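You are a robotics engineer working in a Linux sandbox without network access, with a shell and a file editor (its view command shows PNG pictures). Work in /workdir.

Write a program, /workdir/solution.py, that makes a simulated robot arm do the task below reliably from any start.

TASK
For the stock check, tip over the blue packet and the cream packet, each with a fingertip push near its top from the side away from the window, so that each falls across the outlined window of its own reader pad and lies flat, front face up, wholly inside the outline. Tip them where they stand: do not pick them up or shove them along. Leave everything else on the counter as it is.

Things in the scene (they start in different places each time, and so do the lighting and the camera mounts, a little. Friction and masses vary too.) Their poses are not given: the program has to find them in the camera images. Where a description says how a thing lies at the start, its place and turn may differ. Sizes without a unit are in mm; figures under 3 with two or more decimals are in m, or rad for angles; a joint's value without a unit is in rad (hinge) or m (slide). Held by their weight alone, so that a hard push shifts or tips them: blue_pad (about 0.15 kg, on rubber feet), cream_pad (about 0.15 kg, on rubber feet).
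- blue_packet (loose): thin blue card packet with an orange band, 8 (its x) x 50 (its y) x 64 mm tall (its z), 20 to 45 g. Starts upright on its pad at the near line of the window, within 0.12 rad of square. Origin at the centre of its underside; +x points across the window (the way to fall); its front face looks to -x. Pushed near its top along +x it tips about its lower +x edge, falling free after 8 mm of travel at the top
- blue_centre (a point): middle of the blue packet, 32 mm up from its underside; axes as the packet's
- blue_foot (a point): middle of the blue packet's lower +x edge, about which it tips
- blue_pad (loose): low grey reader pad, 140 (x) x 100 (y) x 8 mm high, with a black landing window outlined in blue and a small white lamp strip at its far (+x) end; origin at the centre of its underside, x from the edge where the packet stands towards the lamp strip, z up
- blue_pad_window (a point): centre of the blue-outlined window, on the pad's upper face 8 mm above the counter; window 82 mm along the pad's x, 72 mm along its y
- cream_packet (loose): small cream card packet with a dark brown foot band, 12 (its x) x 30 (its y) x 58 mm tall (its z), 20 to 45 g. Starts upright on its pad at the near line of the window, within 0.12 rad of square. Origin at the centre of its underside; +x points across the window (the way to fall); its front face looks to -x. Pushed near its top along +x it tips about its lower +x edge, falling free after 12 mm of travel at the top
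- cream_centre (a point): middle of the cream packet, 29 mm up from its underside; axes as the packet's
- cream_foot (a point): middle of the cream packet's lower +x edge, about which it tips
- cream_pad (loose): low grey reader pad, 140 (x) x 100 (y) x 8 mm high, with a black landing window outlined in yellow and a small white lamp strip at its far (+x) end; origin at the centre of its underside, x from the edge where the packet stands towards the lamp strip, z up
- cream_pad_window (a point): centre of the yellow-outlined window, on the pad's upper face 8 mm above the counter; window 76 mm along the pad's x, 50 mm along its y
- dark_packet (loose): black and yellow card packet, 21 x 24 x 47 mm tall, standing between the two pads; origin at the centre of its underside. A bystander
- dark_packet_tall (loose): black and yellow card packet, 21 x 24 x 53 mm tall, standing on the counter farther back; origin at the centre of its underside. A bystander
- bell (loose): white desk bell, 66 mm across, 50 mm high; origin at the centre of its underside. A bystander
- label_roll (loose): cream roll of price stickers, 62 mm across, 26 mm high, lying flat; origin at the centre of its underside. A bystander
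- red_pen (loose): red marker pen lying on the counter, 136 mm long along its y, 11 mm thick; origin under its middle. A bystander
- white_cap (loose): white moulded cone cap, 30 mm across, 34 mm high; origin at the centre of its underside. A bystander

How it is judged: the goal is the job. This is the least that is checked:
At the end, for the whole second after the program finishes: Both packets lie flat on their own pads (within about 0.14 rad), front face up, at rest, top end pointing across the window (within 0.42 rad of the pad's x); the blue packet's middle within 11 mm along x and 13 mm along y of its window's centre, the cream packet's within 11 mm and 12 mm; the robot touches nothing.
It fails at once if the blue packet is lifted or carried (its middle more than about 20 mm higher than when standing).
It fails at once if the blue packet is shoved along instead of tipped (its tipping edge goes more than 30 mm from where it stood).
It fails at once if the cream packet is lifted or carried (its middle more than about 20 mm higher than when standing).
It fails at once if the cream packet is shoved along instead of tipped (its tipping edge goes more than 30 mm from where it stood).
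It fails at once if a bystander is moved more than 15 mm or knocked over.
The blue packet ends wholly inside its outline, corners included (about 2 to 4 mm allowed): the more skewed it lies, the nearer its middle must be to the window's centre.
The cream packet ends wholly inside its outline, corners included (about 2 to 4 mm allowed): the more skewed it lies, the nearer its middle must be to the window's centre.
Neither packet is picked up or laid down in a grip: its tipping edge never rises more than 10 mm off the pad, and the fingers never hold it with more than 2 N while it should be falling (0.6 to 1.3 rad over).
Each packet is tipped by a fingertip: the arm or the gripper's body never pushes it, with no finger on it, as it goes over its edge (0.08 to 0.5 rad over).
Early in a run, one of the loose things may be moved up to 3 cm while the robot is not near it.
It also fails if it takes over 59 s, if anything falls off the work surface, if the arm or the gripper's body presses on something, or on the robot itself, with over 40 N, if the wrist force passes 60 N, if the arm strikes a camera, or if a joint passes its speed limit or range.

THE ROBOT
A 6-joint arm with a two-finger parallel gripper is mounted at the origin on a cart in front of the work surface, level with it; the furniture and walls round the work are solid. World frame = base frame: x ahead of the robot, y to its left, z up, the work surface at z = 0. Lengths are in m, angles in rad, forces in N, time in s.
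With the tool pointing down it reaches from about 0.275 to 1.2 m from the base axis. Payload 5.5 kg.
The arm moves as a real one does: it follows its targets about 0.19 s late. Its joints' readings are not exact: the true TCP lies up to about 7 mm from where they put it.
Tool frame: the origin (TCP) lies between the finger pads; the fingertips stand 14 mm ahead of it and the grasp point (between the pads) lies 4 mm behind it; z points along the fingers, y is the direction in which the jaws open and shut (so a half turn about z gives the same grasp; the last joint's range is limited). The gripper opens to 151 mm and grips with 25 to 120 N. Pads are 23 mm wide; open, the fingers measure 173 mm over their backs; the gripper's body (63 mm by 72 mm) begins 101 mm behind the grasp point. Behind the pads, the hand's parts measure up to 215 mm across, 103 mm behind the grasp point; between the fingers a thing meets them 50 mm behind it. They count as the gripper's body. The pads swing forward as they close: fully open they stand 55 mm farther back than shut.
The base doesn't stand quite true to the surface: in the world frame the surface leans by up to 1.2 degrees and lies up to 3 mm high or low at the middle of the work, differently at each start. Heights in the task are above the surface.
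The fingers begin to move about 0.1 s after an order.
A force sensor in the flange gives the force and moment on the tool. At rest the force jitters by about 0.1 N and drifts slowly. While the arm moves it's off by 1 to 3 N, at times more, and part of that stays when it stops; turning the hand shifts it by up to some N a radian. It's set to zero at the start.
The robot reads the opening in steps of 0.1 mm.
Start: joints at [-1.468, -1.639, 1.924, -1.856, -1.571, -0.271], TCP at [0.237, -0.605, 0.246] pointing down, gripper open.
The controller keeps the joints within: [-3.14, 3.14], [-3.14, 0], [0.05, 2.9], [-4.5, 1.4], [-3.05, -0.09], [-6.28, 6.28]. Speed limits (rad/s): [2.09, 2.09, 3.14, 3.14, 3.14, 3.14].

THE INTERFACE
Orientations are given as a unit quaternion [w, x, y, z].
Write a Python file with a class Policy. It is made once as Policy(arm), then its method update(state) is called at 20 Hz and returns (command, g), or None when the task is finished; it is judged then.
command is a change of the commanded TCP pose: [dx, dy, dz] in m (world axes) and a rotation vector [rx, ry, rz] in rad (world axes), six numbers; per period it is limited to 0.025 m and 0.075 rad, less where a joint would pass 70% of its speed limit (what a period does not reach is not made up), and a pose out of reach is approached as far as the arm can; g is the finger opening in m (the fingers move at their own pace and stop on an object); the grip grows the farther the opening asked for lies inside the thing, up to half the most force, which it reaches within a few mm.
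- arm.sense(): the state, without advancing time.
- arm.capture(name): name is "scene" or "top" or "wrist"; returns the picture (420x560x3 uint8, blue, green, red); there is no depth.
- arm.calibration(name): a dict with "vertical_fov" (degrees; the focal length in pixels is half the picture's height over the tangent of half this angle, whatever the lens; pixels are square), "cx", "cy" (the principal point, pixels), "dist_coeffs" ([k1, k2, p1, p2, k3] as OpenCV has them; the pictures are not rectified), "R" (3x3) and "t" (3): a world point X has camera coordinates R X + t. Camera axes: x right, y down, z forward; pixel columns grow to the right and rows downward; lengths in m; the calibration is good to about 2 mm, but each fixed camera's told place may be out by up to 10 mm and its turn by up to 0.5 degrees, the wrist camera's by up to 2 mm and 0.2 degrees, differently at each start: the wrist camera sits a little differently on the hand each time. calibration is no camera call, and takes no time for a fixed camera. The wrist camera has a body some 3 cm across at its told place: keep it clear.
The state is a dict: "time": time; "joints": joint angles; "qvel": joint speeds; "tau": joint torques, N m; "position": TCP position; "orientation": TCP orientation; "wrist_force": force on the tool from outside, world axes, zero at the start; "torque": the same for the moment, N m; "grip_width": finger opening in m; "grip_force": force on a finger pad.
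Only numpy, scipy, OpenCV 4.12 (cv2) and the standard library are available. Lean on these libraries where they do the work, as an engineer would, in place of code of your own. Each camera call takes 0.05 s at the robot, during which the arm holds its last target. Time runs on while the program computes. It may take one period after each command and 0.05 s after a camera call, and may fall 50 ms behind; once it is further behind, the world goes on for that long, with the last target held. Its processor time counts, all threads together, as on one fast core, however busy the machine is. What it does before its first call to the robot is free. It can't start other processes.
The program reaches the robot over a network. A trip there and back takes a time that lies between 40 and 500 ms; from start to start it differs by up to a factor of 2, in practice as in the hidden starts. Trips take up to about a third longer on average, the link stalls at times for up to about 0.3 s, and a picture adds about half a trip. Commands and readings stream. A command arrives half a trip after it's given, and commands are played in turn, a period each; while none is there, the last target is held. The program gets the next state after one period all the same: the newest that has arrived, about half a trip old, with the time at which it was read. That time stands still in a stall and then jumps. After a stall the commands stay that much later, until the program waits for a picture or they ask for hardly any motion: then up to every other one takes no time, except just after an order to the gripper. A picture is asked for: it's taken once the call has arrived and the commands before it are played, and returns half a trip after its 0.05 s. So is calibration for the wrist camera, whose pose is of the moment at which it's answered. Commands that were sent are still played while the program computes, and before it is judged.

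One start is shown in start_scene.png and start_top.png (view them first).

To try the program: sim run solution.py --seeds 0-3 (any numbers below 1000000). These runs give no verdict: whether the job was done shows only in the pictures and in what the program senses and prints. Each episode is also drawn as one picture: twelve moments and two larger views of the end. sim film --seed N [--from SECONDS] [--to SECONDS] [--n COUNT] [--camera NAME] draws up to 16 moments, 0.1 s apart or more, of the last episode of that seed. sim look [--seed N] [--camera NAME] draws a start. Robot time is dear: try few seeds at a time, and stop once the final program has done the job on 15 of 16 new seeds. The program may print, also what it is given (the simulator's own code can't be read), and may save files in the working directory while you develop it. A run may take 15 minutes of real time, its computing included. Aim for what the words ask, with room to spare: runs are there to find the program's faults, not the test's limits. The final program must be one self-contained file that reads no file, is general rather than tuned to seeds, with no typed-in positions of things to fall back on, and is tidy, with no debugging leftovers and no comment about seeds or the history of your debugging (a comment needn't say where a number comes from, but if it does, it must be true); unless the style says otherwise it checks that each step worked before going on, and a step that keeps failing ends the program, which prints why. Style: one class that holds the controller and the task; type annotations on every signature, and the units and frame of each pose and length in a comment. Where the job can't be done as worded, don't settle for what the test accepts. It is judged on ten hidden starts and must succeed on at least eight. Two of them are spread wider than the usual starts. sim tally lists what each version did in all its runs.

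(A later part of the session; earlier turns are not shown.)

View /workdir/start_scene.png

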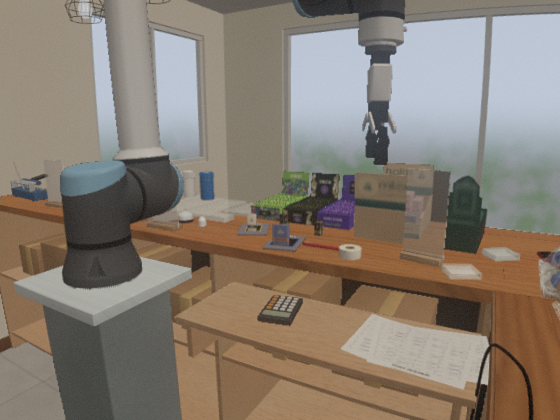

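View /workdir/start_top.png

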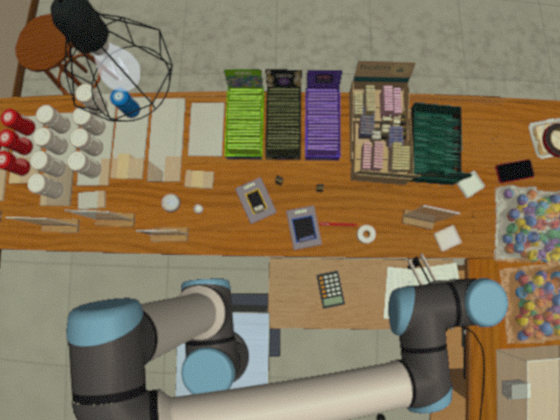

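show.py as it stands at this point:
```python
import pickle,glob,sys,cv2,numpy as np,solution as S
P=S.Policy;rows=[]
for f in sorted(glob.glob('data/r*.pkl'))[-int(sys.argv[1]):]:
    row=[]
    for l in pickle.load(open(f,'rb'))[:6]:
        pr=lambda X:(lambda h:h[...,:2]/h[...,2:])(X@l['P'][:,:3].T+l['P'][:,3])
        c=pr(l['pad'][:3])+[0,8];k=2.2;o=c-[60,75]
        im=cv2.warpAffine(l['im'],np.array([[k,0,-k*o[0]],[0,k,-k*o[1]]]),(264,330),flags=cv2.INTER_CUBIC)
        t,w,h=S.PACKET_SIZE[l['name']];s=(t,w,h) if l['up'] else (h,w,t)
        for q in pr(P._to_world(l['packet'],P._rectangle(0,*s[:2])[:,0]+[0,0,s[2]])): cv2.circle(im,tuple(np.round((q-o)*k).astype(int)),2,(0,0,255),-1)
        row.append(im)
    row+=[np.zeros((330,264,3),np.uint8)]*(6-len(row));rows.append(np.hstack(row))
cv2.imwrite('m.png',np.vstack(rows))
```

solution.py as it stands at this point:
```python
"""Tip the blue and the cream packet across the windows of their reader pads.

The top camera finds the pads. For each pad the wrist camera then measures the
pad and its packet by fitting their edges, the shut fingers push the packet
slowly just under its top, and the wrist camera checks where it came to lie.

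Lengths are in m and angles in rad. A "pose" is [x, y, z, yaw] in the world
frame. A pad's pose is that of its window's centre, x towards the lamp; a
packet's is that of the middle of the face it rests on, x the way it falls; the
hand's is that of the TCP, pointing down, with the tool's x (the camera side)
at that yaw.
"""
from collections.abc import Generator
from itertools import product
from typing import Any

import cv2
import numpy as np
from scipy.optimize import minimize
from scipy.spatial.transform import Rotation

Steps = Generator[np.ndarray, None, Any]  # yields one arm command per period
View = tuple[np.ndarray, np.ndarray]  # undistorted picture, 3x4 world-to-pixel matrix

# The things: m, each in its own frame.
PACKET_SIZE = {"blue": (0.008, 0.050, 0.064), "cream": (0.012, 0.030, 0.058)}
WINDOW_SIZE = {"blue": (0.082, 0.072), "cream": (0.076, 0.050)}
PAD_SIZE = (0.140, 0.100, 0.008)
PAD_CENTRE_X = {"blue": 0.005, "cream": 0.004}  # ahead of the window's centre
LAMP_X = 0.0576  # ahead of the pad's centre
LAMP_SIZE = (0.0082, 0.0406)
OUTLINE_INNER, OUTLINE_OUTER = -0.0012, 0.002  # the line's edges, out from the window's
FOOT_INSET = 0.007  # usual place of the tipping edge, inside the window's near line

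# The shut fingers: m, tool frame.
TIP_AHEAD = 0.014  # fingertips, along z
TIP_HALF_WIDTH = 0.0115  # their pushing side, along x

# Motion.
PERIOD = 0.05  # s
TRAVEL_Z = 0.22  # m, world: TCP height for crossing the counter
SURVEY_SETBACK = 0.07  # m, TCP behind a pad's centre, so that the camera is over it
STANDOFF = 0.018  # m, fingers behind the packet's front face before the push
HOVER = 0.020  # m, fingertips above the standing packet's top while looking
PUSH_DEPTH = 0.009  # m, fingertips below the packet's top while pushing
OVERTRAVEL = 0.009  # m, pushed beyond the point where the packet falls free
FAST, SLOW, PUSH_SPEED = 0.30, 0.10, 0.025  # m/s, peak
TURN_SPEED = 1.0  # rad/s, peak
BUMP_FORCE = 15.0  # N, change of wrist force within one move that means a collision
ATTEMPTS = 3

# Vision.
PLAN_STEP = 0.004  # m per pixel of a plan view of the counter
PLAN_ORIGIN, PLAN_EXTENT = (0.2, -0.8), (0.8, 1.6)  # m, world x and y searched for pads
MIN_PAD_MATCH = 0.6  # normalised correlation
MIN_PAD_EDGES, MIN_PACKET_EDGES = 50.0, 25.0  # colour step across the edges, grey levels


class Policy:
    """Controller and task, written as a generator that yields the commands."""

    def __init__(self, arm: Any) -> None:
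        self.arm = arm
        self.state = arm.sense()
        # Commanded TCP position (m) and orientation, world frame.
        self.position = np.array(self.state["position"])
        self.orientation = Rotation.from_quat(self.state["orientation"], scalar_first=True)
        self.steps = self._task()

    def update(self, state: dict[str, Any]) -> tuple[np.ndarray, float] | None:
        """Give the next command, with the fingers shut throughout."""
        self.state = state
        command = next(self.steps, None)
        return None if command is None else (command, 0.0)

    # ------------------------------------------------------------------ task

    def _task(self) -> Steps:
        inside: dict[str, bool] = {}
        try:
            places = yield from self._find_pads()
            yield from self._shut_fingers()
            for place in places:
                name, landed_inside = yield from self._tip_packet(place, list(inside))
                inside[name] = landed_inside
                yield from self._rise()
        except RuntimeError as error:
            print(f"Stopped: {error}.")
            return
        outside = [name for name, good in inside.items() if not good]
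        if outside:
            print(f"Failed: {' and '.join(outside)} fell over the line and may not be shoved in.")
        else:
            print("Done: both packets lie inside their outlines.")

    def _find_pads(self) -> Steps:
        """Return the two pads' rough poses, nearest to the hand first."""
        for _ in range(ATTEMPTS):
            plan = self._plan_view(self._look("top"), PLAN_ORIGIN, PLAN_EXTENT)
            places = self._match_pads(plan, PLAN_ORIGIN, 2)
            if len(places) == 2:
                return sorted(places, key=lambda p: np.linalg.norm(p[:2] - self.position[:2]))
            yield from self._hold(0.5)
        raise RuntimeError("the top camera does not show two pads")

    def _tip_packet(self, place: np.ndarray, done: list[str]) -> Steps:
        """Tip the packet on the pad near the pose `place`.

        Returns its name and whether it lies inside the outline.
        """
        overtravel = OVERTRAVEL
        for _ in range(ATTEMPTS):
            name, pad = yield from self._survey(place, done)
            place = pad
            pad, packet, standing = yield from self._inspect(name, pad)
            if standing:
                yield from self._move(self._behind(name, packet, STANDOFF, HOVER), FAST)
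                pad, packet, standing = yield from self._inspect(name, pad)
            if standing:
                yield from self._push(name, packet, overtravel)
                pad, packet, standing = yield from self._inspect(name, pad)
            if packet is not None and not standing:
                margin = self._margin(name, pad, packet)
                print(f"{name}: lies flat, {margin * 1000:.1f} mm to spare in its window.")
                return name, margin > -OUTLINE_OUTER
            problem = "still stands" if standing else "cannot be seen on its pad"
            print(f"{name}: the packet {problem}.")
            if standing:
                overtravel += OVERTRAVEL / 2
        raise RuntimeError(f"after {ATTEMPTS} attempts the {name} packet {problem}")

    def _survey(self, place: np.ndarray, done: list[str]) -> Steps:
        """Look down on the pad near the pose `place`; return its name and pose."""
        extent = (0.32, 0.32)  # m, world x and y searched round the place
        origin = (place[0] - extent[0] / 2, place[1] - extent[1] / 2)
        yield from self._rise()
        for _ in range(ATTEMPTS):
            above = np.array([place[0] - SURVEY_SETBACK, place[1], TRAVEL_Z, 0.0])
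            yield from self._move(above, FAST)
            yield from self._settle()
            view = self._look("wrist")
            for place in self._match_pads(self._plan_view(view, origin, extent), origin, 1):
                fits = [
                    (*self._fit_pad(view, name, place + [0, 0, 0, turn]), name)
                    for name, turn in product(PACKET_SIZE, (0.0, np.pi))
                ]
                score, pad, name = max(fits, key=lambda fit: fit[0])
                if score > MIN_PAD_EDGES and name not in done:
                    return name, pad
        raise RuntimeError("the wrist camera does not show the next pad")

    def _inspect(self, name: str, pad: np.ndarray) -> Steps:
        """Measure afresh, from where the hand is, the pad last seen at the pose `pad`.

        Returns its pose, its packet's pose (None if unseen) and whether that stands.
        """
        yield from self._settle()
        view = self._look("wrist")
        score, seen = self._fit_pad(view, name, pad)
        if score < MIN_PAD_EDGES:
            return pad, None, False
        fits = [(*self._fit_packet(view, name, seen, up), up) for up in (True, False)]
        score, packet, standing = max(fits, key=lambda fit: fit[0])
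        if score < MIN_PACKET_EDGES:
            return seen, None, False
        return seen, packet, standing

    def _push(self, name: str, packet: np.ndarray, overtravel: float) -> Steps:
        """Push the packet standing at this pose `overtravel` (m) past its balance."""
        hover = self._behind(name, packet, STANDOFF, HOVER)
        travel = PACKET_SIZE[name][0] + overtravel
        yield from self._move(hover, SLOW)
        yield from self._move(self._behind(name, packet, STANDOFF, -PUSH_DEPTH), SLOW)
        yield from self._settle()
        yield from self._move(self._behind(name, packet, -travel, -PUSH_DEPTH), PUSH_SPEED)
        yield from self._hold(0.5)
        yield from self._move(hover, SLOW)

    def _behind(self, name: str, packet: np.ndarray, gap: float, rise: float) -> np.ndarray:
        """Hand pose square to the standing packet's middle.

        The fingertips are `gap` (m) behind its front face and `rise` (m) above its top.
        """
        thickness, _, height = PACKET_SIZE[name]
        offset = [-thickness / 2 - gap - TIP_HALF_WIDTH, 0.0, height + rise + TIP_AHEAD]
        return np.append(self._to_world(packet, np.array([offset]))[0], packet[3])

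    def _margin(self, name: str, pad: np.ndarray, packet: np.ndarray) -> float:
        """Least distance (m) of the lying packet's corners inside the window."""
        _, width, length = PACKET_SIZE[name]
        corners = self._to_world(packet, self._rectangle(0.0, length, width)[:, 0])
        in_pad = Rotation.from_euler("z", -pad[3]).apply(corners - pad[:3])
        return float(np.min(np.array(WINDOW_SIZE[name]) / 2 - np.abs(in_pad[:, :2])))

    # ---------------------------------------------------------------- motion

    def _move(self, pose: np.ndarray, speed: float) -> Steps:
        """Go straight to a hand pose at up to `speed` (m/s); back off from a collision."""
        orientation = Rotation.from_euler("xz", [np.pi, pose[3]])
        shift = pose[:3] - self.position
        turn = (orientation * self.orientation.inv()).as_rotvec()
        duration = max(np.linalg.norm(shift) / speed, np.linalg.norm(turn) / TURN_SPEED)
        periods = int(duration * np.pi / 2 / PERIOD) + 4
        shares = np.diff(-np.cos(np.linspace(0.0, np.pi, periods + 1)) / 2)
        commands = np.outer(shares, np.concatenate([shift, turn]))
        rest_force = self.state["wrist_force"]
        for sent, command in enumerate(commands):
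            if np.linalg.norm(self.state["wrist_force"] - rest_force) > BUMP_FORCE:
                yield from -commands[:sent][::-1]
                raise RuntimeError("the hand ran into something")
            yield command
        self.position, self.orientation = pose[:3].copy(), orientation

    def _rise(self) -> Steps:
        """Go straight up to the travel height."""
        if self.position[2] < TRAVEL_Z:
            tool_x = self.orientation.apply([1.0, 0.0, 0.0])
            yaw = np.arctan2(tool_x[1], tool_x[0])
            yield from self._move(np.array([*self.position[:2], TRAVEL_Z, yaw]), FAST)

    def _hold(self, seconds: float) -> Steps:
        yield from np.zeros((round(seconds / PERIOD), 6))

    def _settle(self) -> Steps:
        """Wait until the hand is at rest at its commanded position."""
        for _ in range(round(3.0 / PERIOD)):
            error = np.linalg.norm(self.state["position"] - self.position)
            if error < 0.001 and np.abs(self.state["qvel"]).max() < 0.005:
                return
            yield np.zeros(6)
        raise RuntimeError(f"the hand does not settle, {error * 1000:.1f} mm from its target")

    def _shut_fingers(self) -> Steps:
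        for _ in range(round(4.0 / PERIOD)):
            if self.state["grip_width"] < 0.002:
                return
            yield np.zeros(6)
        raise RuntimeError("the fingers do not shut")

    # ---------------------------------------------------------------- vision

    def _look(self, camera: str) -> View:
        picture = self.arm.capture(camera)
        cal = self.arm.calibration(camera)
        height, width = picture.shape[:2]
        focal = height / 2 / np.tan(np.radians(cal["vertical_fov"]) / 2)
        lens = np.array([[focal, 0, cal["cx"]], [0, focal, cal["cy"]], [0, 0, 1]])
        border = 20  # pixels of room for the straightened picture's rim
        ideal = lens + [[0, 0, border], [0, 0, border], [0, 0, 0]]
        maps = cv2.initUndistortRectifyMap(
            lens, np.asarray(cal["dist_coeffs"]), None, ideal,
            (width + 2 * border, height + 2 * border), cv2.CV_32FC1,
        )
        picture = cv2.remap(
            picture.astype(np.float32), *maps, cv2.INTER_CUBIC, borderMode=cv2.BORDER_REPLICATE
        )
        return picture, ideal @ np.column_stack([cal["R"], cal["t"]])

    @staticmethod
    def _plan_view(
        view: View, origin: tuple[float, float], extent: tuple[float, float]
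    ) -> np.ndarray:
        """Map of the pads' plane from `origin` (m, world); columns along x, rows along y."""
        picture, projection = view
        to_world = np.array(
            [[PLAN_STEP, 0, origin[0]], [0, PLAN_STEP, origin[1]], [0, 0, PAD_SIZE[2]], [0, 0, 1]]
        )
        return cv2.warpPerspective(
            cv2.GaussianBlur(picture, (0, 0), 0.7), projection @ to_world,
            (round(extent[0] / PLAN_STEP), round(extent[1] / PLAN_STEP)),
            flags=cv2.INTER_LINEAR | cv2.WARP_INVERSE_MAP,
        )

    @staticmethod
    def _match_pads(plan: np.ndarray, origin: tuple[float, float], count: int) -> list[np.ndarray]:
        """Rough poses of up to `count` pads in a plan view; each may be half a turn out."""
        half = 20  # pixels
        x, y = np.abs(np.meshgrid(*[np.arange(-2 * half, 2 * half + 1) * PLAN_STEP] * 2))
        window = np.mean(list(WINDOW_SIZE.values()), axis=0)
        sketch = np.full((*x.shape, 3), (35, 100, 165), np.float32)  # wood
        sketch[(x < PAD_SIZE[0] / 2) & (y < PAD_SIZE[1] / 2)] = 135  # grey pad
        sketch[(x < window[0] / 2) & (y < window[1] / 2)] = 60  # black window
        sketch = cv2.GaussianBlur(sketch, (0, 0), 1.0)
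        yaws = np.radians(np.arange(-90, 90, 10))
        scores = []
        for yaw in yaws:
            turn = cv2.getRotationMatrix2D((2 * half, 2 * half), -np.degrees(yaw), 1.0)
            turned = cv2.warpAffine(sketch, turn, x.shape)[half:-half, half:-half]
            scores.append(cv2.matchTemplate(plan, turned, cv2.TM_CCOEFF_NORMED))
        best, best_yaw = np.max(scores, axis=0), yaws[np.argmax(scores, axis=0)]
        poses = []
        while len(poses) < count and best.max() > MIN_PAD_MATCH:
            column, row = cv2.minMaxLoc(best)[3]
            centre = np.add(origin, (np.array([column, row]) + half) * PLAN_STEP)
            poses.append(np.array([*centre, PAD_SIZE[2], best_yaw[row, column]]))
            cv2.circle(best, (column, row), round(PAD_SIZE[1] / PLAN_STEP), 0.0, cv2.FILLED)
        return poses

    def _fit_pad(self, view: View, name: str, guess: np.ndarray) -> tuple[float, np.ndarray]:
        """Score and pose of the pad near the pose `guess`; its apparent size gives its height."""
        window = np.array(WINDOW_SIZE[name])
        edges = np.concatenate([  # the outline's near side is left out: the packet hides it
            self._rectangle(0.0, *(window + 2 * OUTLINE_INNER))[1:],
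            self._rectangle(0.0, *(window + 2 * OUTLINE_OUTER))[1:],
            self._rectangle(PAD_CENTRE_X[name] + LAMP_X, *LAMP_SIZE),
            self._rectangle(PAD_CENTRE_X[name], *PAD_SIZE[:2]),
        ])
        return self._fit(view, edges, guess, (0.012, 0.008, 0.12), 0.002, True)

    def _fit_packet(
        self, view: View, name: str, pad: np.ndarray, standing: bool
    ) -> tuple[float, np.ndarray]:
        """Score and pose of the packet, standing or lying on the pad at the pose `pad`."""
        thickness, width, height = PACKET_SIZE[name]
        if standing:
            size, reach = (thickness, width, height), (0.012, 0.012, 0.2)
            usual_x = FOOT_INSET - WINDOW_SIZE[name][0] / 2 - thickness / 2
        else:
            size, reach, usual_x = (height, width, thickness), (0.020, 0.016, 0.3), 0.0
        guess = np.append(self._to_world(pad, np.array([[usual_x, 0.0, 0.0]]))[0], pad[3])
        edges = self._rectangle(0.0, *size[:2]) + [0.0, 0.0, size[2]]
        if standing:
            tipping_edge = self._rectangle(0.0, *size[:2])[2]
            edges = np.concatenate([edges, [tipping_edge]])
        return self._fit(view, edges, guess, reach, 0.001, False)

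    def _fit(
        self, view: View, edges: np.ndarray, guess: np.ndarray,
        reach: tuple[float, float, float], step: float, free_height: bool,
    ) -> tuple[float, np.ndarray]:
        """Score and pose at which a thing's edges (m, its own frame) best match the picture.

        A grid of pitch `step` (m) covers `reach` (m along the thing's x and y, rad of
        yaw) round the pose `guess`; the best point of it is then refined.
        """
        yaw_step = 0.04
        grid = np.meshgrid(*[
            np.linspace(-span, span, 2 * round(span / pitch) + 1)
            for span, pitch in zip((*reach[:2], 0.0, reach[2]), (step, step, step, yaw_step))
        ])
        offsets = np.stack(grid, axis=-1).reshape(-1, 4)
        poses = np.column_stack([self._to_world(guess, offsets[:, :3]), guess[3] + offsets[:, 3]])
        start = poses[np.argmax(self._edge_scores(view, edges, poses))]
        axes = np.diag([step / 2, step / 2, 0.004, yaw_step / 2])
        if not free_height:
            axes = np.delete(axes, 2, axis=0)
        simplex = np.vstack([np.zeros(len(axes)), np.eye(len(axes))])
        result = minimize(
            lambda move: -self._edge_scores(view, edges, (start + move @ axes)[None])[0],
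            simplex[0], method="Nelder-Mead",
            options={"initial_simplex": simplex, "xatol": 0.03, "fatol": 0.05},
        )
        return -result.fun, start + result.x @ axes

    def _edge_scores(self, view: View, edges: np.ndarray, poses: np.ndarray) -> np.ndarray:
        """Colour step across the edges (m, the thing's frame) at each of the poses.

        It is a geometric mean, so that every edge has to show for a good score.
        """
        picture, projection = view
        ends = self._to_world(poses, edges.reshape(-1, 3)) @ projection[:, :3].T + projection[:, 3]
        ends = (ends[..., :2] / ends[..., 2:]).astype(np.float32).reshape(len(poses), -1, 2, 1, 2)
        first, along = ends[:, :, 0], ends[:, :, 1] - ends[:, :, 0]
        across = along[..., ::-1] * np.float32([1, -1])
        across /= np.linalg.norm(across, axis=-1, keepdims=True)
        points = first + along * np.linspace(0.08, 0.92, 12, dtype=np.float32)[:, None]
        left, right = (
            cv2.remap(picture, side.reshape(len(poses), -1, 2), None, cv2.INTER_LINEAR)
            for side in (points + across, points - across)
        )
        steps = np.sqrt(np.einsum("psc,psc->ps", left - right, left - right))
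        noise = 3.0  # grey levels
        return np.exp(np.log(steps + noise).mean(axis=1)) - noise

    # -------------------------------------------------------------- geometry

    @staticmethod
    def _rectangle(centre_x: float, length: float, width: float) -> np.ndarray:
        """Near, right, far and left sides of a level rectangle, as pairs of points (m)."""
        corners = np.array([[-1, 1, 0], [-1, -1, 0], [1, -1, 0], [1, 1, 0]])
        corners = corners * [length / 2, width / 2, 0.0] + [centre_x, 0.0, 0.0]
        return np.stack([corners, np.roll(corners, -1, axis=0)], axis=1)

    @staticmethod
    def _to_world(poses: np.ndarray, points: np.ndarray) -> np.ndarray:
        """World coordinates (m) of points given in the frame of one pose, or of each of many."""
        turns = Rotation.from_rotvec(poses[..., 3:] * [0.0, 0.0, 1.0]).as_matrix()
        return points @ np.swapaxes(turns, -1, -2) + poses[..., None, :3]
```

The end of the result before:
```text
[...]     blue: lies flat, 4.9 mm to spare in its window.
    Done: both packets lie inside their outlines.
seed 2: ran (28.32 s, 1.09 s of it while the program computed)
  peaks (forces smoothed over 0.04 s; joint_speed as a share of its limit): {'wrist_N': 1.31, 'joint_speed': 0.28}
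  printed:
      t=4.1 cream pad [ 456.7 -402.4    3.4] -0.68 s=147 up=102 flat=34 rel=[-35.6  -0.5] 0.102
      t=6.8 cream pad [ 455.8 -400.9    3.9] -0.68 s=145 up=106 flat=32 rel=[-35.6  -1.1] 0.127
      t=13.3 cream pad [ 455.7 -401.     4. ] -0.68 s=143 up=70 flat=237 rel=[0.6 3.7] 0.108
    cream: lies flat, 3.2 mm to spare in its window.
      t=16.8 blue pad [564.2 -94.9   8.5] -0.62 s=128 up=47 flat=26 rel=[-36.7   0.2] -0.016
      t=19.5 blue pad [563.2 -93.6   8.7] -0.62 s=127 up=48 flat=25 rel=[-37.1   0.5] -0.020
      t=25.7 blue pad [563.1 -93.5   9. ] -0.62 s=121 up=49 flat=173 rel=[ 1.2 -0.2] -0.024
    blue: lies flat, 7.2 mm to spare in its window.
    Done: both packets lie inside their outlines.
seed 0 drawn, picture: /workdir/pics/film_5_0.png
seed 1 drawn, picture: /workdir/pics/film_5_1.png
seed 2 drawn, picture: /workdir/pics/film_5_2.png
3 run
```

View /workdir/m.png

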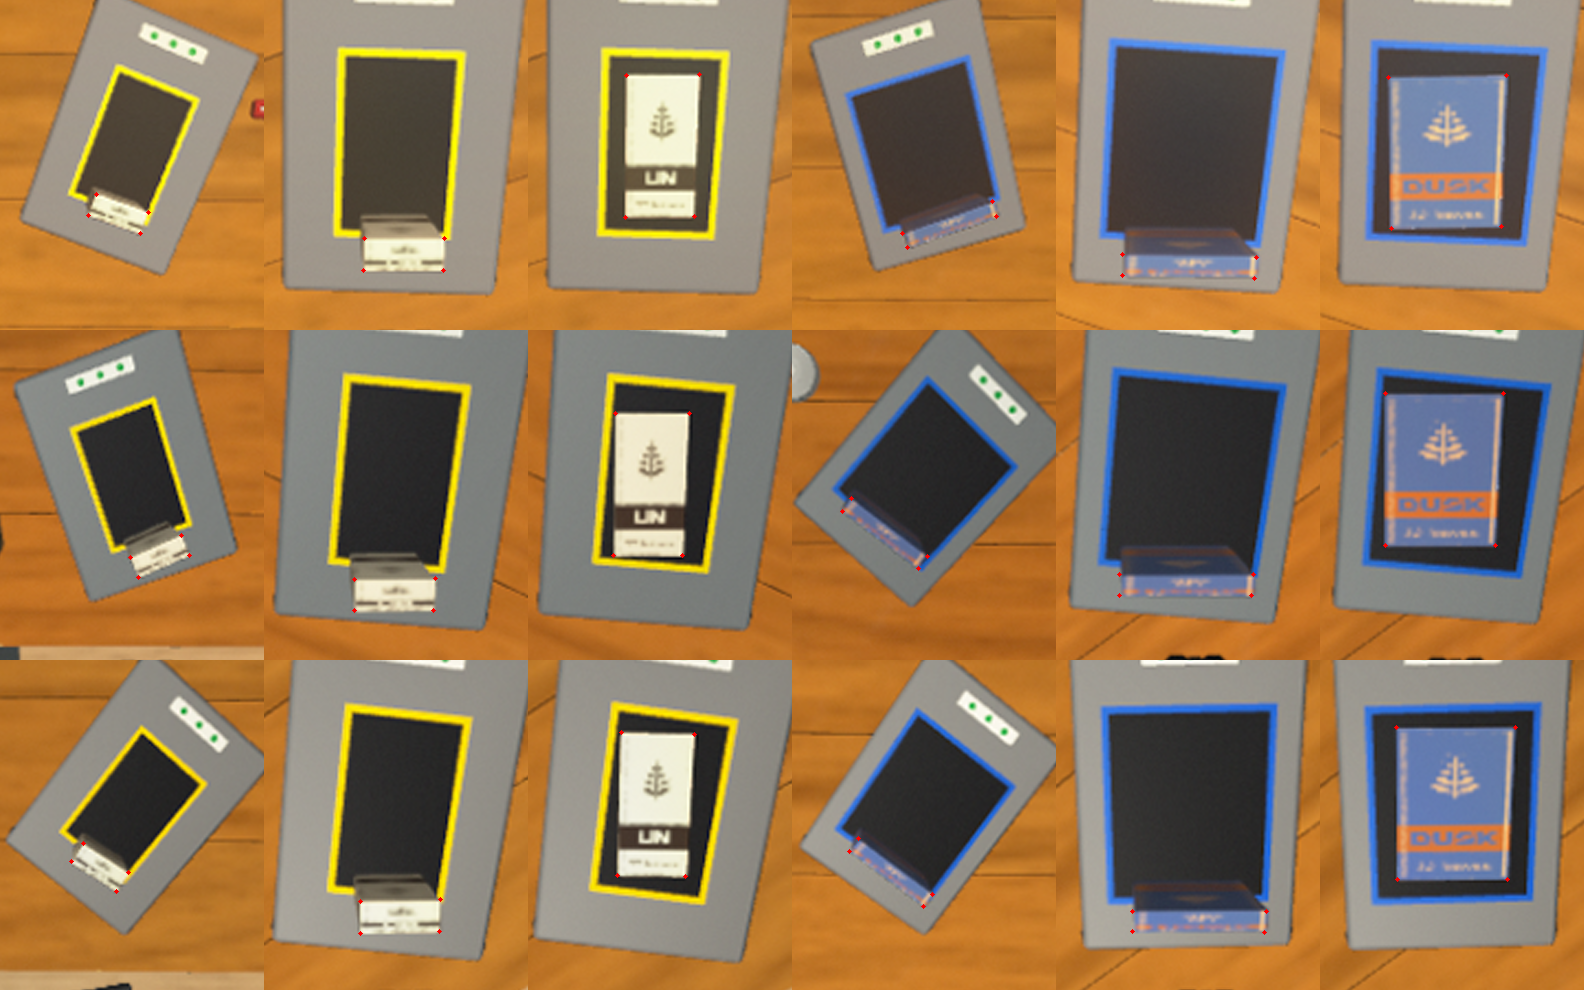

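```bash
cd /workdir; sim film --seed 0 --from 20.4 --to 22.6 --n 12 --camera wrist | tee o.txt; cp $(grep -o '/workdir/pics/.*png' o.txt) m.png
```

View /workdir/m.png

```text
picture: /workdir/pics/part_0_0.png
```

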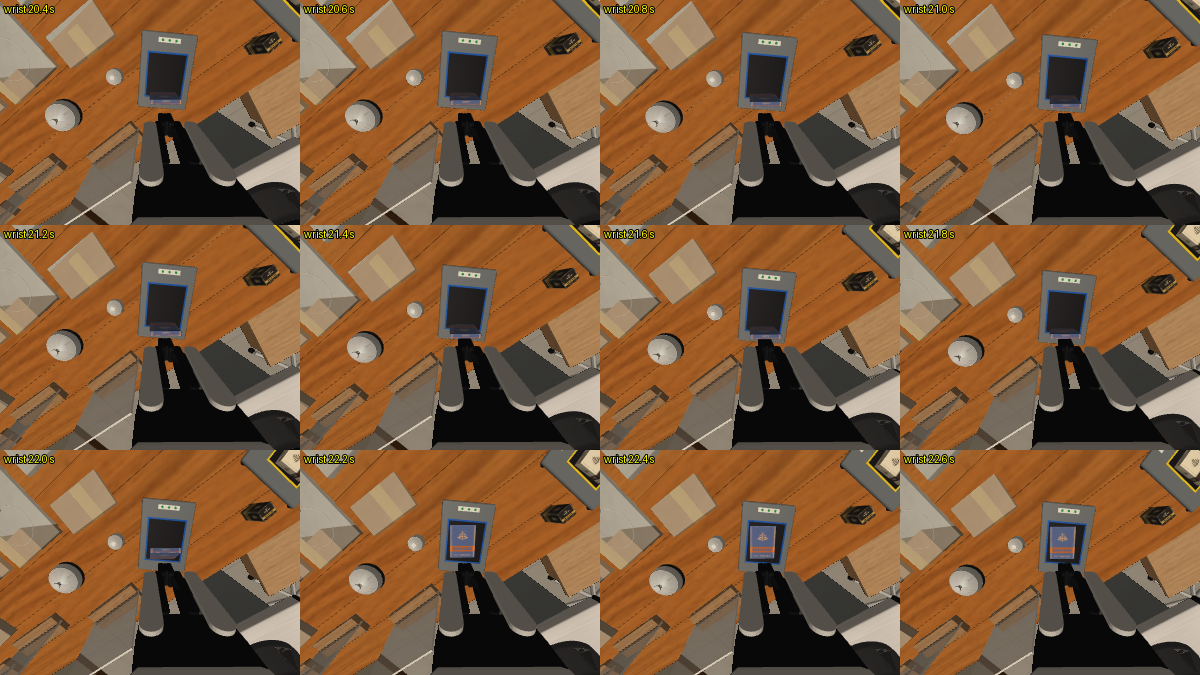

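```bash
cd /workdir; python3 - <<'E'
s=open('solution.py').read()
def rep(a,b):
    global s
    assert s.count(a)==1,a
    s=s.replace(a,b)
a=s.index("        overtravel = OVERTRAVEL\n");b=s.index("    def _push(")
s=s[:a]+'''        name, pad = yield from self._identify(place, done)
        overtravel = OVERTRAVEL
        for _ in range(ATTEMPTS):
            pad, packet, found = yield from self._inspect(name, pad)
            if found == "standing":
                yield from self._move(self._behind(name, packet, STANDOFF, HOVER), FAST)
                pad, packet, found = yield from self._inspect(name, pad)
            if found == "standing":
                yield from self._push(name, packet, overtravel)
                pad, packet, found = yield from self._inspect(name, pad)
                overtravel += OVERTRAVEL / 2
            if found == "lying":
                margin = self._margin(name, pad, packet)
                print(f"{name}: lies flat, {margin * 1000:.1f} mm to spare in its window.")
                return name, margin > -OUTLINE_OUTER
            print(f"{name}: the packet is still {found}.")
            yield from self._overlook(pad)
        raise RuntimeError(f"after {ATTEMPTS} attempts the {name} packet is still {found}")

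    def _identify(self, place: np.ndarray, done: list[str]) -> Steps:
        """Look down on the pad near the pose `place`; return its name and pose."""
        extent = (0.32, 0.32)  # m, world x and y searched round the place
        origin = (place[0] - extent[0] / 2, place[1] - extent[1] / 2)
        for _ in range(ATTEMPTS):
            yield from self._overlook(place)
            yield from self._settle()
            view = self._look("wrist")
            matches = self._match_pads(self._plan_view(view, origin, extent), origin, 1)
            if not matches:
                continue
            place = matches[0]
            fits = [
                (*self._fit_pad(view, name, place + [0, 0, 0, turn], MATCH_ERROR), name)
                for name, turn in product(PACKET_SIZE, (0.0, np.pi))
            ]
            score, pad, name = max(fits, key=lambda fit: fit[0])
            if score > MIN_PAD_EDGES and name not in done:
                return name, pad
        raise RuntimeError("the wrist camera does not show the next pad")

    def _overlook(self, pad: np.ndarray) -> Steps:
        """Bring the wrist camera over the pad at this pose, at the travel height."""
        yield from self._rise()
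        yield from self._move(np.array([pad[0] - CAMERA_SETBACK, pad[1], TRAVEL_Z, 0.0]), FAST)

    def _inspect(self, name: str, pad: np.ndarray) -> Steps:
        """Measure afresh, from where the hand is, the pad last seen at the pose `pad`.

        Returns its pose, its packet's pose (None if unseen), and how the packet is
        found: "standing", "lying" or "unseen".
        """
        yield from self._settle()
        view = self._look("wrist")
        pad_score, seen = self._fit_pad(view, name, pad, PAD_SHIFT)
        if pad_score < MIN_PAD_EDGES:
            return pad, None, "unseen"
        for found, least in MIN_PACKET_EDGES.items():
            score, packet = self._fit_packet(view, name, seen, found == "standing")
            if score > least * pad_score:
                return seen, packet, found
        return seen, None, "unseen"

'''+s[b:]
rep("SURVEY_SETBACK =","CAMERA_SETBACK =")
rep("MIN_PAD_MATCH = 0.6  # normalised correlation\n","MATCH_ERROR = 0.012  # m, searched round a pad's rough pose\nPAD_SHIFT = 0.034  # m, searched round a pad's last pose, as it may have been moved\nMIN_PAD_MATCH = 0.58  # normalised correlation\n")
rep("MIN_PAD_EDGES, MIN_PACKET_EDGES = 50.0, 25.0  # colour step across the edges, grey levels\n",
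'MIN_PAD_EDGES = 55.0  # grey levels, colour step across the edges\nMIN_PACKET_EDGES = {"lying": 0.65, "standing": 0.22}  # share of the pad\'s; tried in this order\n')
rep('''    def _fit_pad(self, view: View, name: str, guess: np.ndarray) -> tuple[float, np.ndarray]:
        """Score and pose of the pad near the pose `guess`; its apparent size gives its height."""
''','''    def _fit_pad(
        self, view: View, name: str, guess: np.ndarray, reach: float
    ) -> tuple[float, np.ndarray]:
        """Score and pose of the pad within `reach` (m) of the pose `guess`.

        Its apparent size gives its height.
        """
''')
rep("(0.012, 0.008, 0.12), 0.002","(reach, reach, 0.12), 0.002")
rep("PAD_CENTRE_X = {","PAD_CENTRE_X = {")
open('solution.py','w').write(s)
E
cat > hooks.txt <<'E'

import pickle,time
_Base=Policy
class Policy(_Base):
    def __init__(s,arm):
        s.log=[];super().__init__(arm)
    def _identify(s,place,done):
        n,p=yield from super()._identify(place,done);print('  top->wrist',np.round((p-place)[:2]*1e3));return n,p
    def _fit_pad(s,view,*a):
        r=super()._fit_pad(view,*a);s.ps=r[0];s.view=view;return r
    def _fit_packet(s,*a):
        r=super()._fit_packet(*a);s.sc.append(round(float(r[0]/s.ps),2));return r
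    def _inspect(s,name,pad):
        s.sc=[]
        pad,p,f=yield from super()._inspect(name,pad)
        q=pad if p is None else p
        rel=Rotation.from_euler('z',-pad[3]).apply(q[:3]-pad[:3])*1e3
        print(f"  t={s.state['time']:.1f} {name} pad {np.round(pad[:3]*1e3,1)} {pad[3]:.2f} s={s.ps:.0f} {s.sc} {f} rel={np.round(rel[:2],1)} {q[3]-pad[3]:.3f}")
        s.log.append(dict(im=s.view[0].clip(0,255).astype(np.uint8),P=s.view[1],name=name,pad=pad,packet=q,up=f=='standing'))
        return pad,p,f
    def update(s,st):
        r=super().update(st)
        if r is None: pickle.dump(s.log,open(f'data/r{time.time():.2f}.pkl','wb'))
        return r
E
cat solution.py hooks.txt > dev.py; sim run dev.py --seeds 104,105,111,113,120; python3 show.py 5
```

View /workdir/m.png

```text
seed 104: ran (27.01 s, 1.27 s of it while the program computed)
  peaks (forces smoothed over 0.04 s; joint_speed as a share of its limit): {'wrist_N': 1.27, 'joint_speed': 0.3}
  printed:
      top->wrist [ 14. -10.]
      t=4.3 blue pad [ 530.  -229.9    7.5] 0.09 s=117 [0.2, 0.42] standing rel=[-35.1   3.4] 0.039
      t=6.4 blue pad [ 529.3 -229.2    7.8] 0.09 s=115 [0.2, 0.38] standing rel=[-35.2   3.3] 0.039
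      t=12.4 blue pad [ 529.2 -229.3    7.6] 0.09 s=113 [1.17] lying rel=[0.4 3.7] 0.034
    blue: lies flat, 6.2 mm to spare in its window.
      top->wrist [17. -5.]
      t=15.4 cream pad [492.9 -17.3   9.9] -0.70 s=136 [0.21, 0.84] standing rel=[-38.   -0.5] 0.091
      t=18.0 cream pad [492.1 -16.3  10.3] -0.70 s=134 [0.21, 0.75] standing rel=[-38.   -0.4] 0.080
      t=24.4 cream pad [492.  -16.3  10.4] -0.70 s=131 [1.43] lying rel=[-3.5  2.8] 0.077
    cream: lies flat, 4.5 mm to spare in its window.
    Done: both packets lie inside their outlines.
seed 105: ran (27.95 s, 1.27 s of it while the program computed)
  peaks (forces smoothed over 0.04 s; joint_speed as a share of its limit): {'wrist_N': 1.32, 'joint_speed': 0.3}
  printed:
      top->wrist [ -5. -20.]
      t=3.9 blue pad [ 582.9 -424.1    6. ] -0.35 s=73 [0.37, 1.12] standing rel=[-40.7   6.5] -0.026
      t=6.1 blue pad [ 581.5 -423.5    8.9] -0.35 s=69 [0.38, 0.91] standing rel=[-40.5   4.7] -0.029
      t=12.3 blue pad [ 581.4 -423.6    8.5] -0.35 s=70 [1.83] lying rel=[-2.3  2.7] -0.030
    blue: lies flat, 5.9 mm to spare in its window.
      top->wrist [ -7. -19.]
      t=16.5 cream pad [469.   37.2   7.3] 0.45 s=123 [0.24, 0.56] standing rel=[-35.1  -1.9] 0.082
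      t=19.0 cream pad [469.1  37.7  10. ] 0.45 s=114 [0.25, 0.59] standing rel=[-35.3  -2. ] 0.009
      t=25.4 cream pad [468.9  37.6  10.6] 0.44 s=119 [1.67] lying rel=[ 1.3 -1. ] 0.029
    cream: lies flat, 7.2 mm to spare in its window.
    Done: both packets lie inside their outlines.
seed 111: ran (27.57 s, 1.19 s of it while the program computed)
  peaks (forces smoothed over 0.04 s; joint_speed as a share of its limit): {'wrist_N': 1.27, 'joint_speed': 0.26}
  printed:
      top->wrist [1. 9.]
      t=4.1 blue pad [ 532.5 -303.    11.2] -0.41 s=120 [0.2, 0.44] standing rel=[-35.8  -0.1] -0.068
      t=6.8 blue pad [ 531.6 -302.7   11.5] -0.41 s=122 [0.2, 0.43] standing rel=[-36.    0.9] -0.075
      t=12.9 blue pad [ 531.5 -302.7   11.3] -0.41 s=119 [1.24] lying rel=[ 2.1 -2.8] -0.076
    blue: lies flat, 5.1 mm to spare in its window.
      top->wrist [-1. 11.]
      t=15.8 cream pad [ 539.5 -145.3   10. ] -0.18 s=144 [0.21, 0.73] standing rel=[-35.6   2.6] -0.054
      t=18.3 cream pad [ 538.6 -145.    10. ] -0.18 s=141 [0.21, 0.8] standing rel=[-35.8   2.7] -0.059
      t=24.8 cream pad [ 538.5 -145.2    9.9] -0.18 s=137 [1.58] lying rel=[1.1 0.1] -0.065
    cream: lies flat, 7.0 mm to spare in its window.
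    Done: both packets lie inside their outlines.
seed 113: ran (26.51 s, 1.25 s of it while the program computed)
  peaks (forces smoothed over 0.04 s; joint_speed as a share of its limit): {'wrist_N': 1.27, 'joint_speed': 0.28}
  printed:
      top->wrist [ -1. -16.]
      t=3.9 blue pad [ 559.  -460.1    4. ] -0.46 s=111 [0.23, 0.71] standing rel=[-40.8   4.3] 0.055
      t=6.0 blue pad [ 557.6 -459.6    6.4] -0.46 s=99 [0.25, 0.68] standing rel=[-40.4   2.7] 0.064
      t=12.0 blue pad [ 557.5 -459.7    6.7] -0.46 s=99 [1.01] lying rel=[-3.3  4.4] 0.079
    blue: lies flat, 3.8 mm to spare in its window.
      top->wrist [ -2. -16.]
      t=15.4 cream pad [ 505.7 -147.9    7.4] 0.56 s=120 [0.25, 0.53] standing rel=[-37.9   1.1] -0.078
      t=17.7 cream pad [ 505.2 -145.9    9.2] 0.56 s=115 [0.25, 0.56] standing rel=[-37.1   0.7] -0.078
      t=24.0 cream pad [ 505.1 -145.8    9.7] 0.56 s=114 [1.68] lying rel=[-1.7 -1.2] -0.053
    cream: lies flat, 6.5 mm to spare in its window.
    Done: both packets lie inside their outlines.
seed 120: ran (26.92 s, 1.18 s of it while the program computed)
  peaks (forces smoothed over 0.04 s; joint_speed as a share of its limit): {'wrist_N': 1.29, 'joint_speed': 0.22}
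  printed:
      top->wrist [6. 3.]
      t=4.5 cream pad [ 5.781e+02 -2.207e+02  2.000e-01] -0.20 s=112 [0.25, 0.5] standing rel=[-37.8   1.8] -0.005
      t=6.7 cream pad [ 576.9 -220.2    3. ] -0.20 s=106 [0.25, 0.5] standing rel=[-38.8   1.5] -0.012
      t=13.0 cream pad [ 577.  -220.4    3. ] -0.20 s=108 [1.79] lying rel=[-2.1  1. ] 0.001
    cream: lies flat, 6.9 mm to spare in its window.
      top->wrist [6. 9.]
      t=16.2 blue pad [465.9   4.9   1. ] 0.22 s=111 [0.21, 0.7] standing rel=[-36.7  -2.9] -0.036
      t=18.3 blue pad [464.7   5.2   2.8] 0.22 s=106 [0.22, 0.73] standing rel=[-36.8  -3.2] -0.033
      t=24.3 blue pad [464.7   5.1   2.9] 0.22 s=106 [0.89] lying rel=[ 1.3 -5.3] -0.036
    blue: lies flat, 4.6 mm to spare in its window.
    Done: both packets lie inside their outlines.
seed 104 drawn, picture: /workdir/pics/film_10_104.png
seed 105 drawn, picture: /workdir/pics/film_10_105.png
seed 111 drawn, picture: /workdir/pics/film_10_111.png
seed 113 drawn, picture: /workdir/pics/film_10_113.png
seed 120 drawn, picture: /workdir/pics/film_10_120.png
5 run
```

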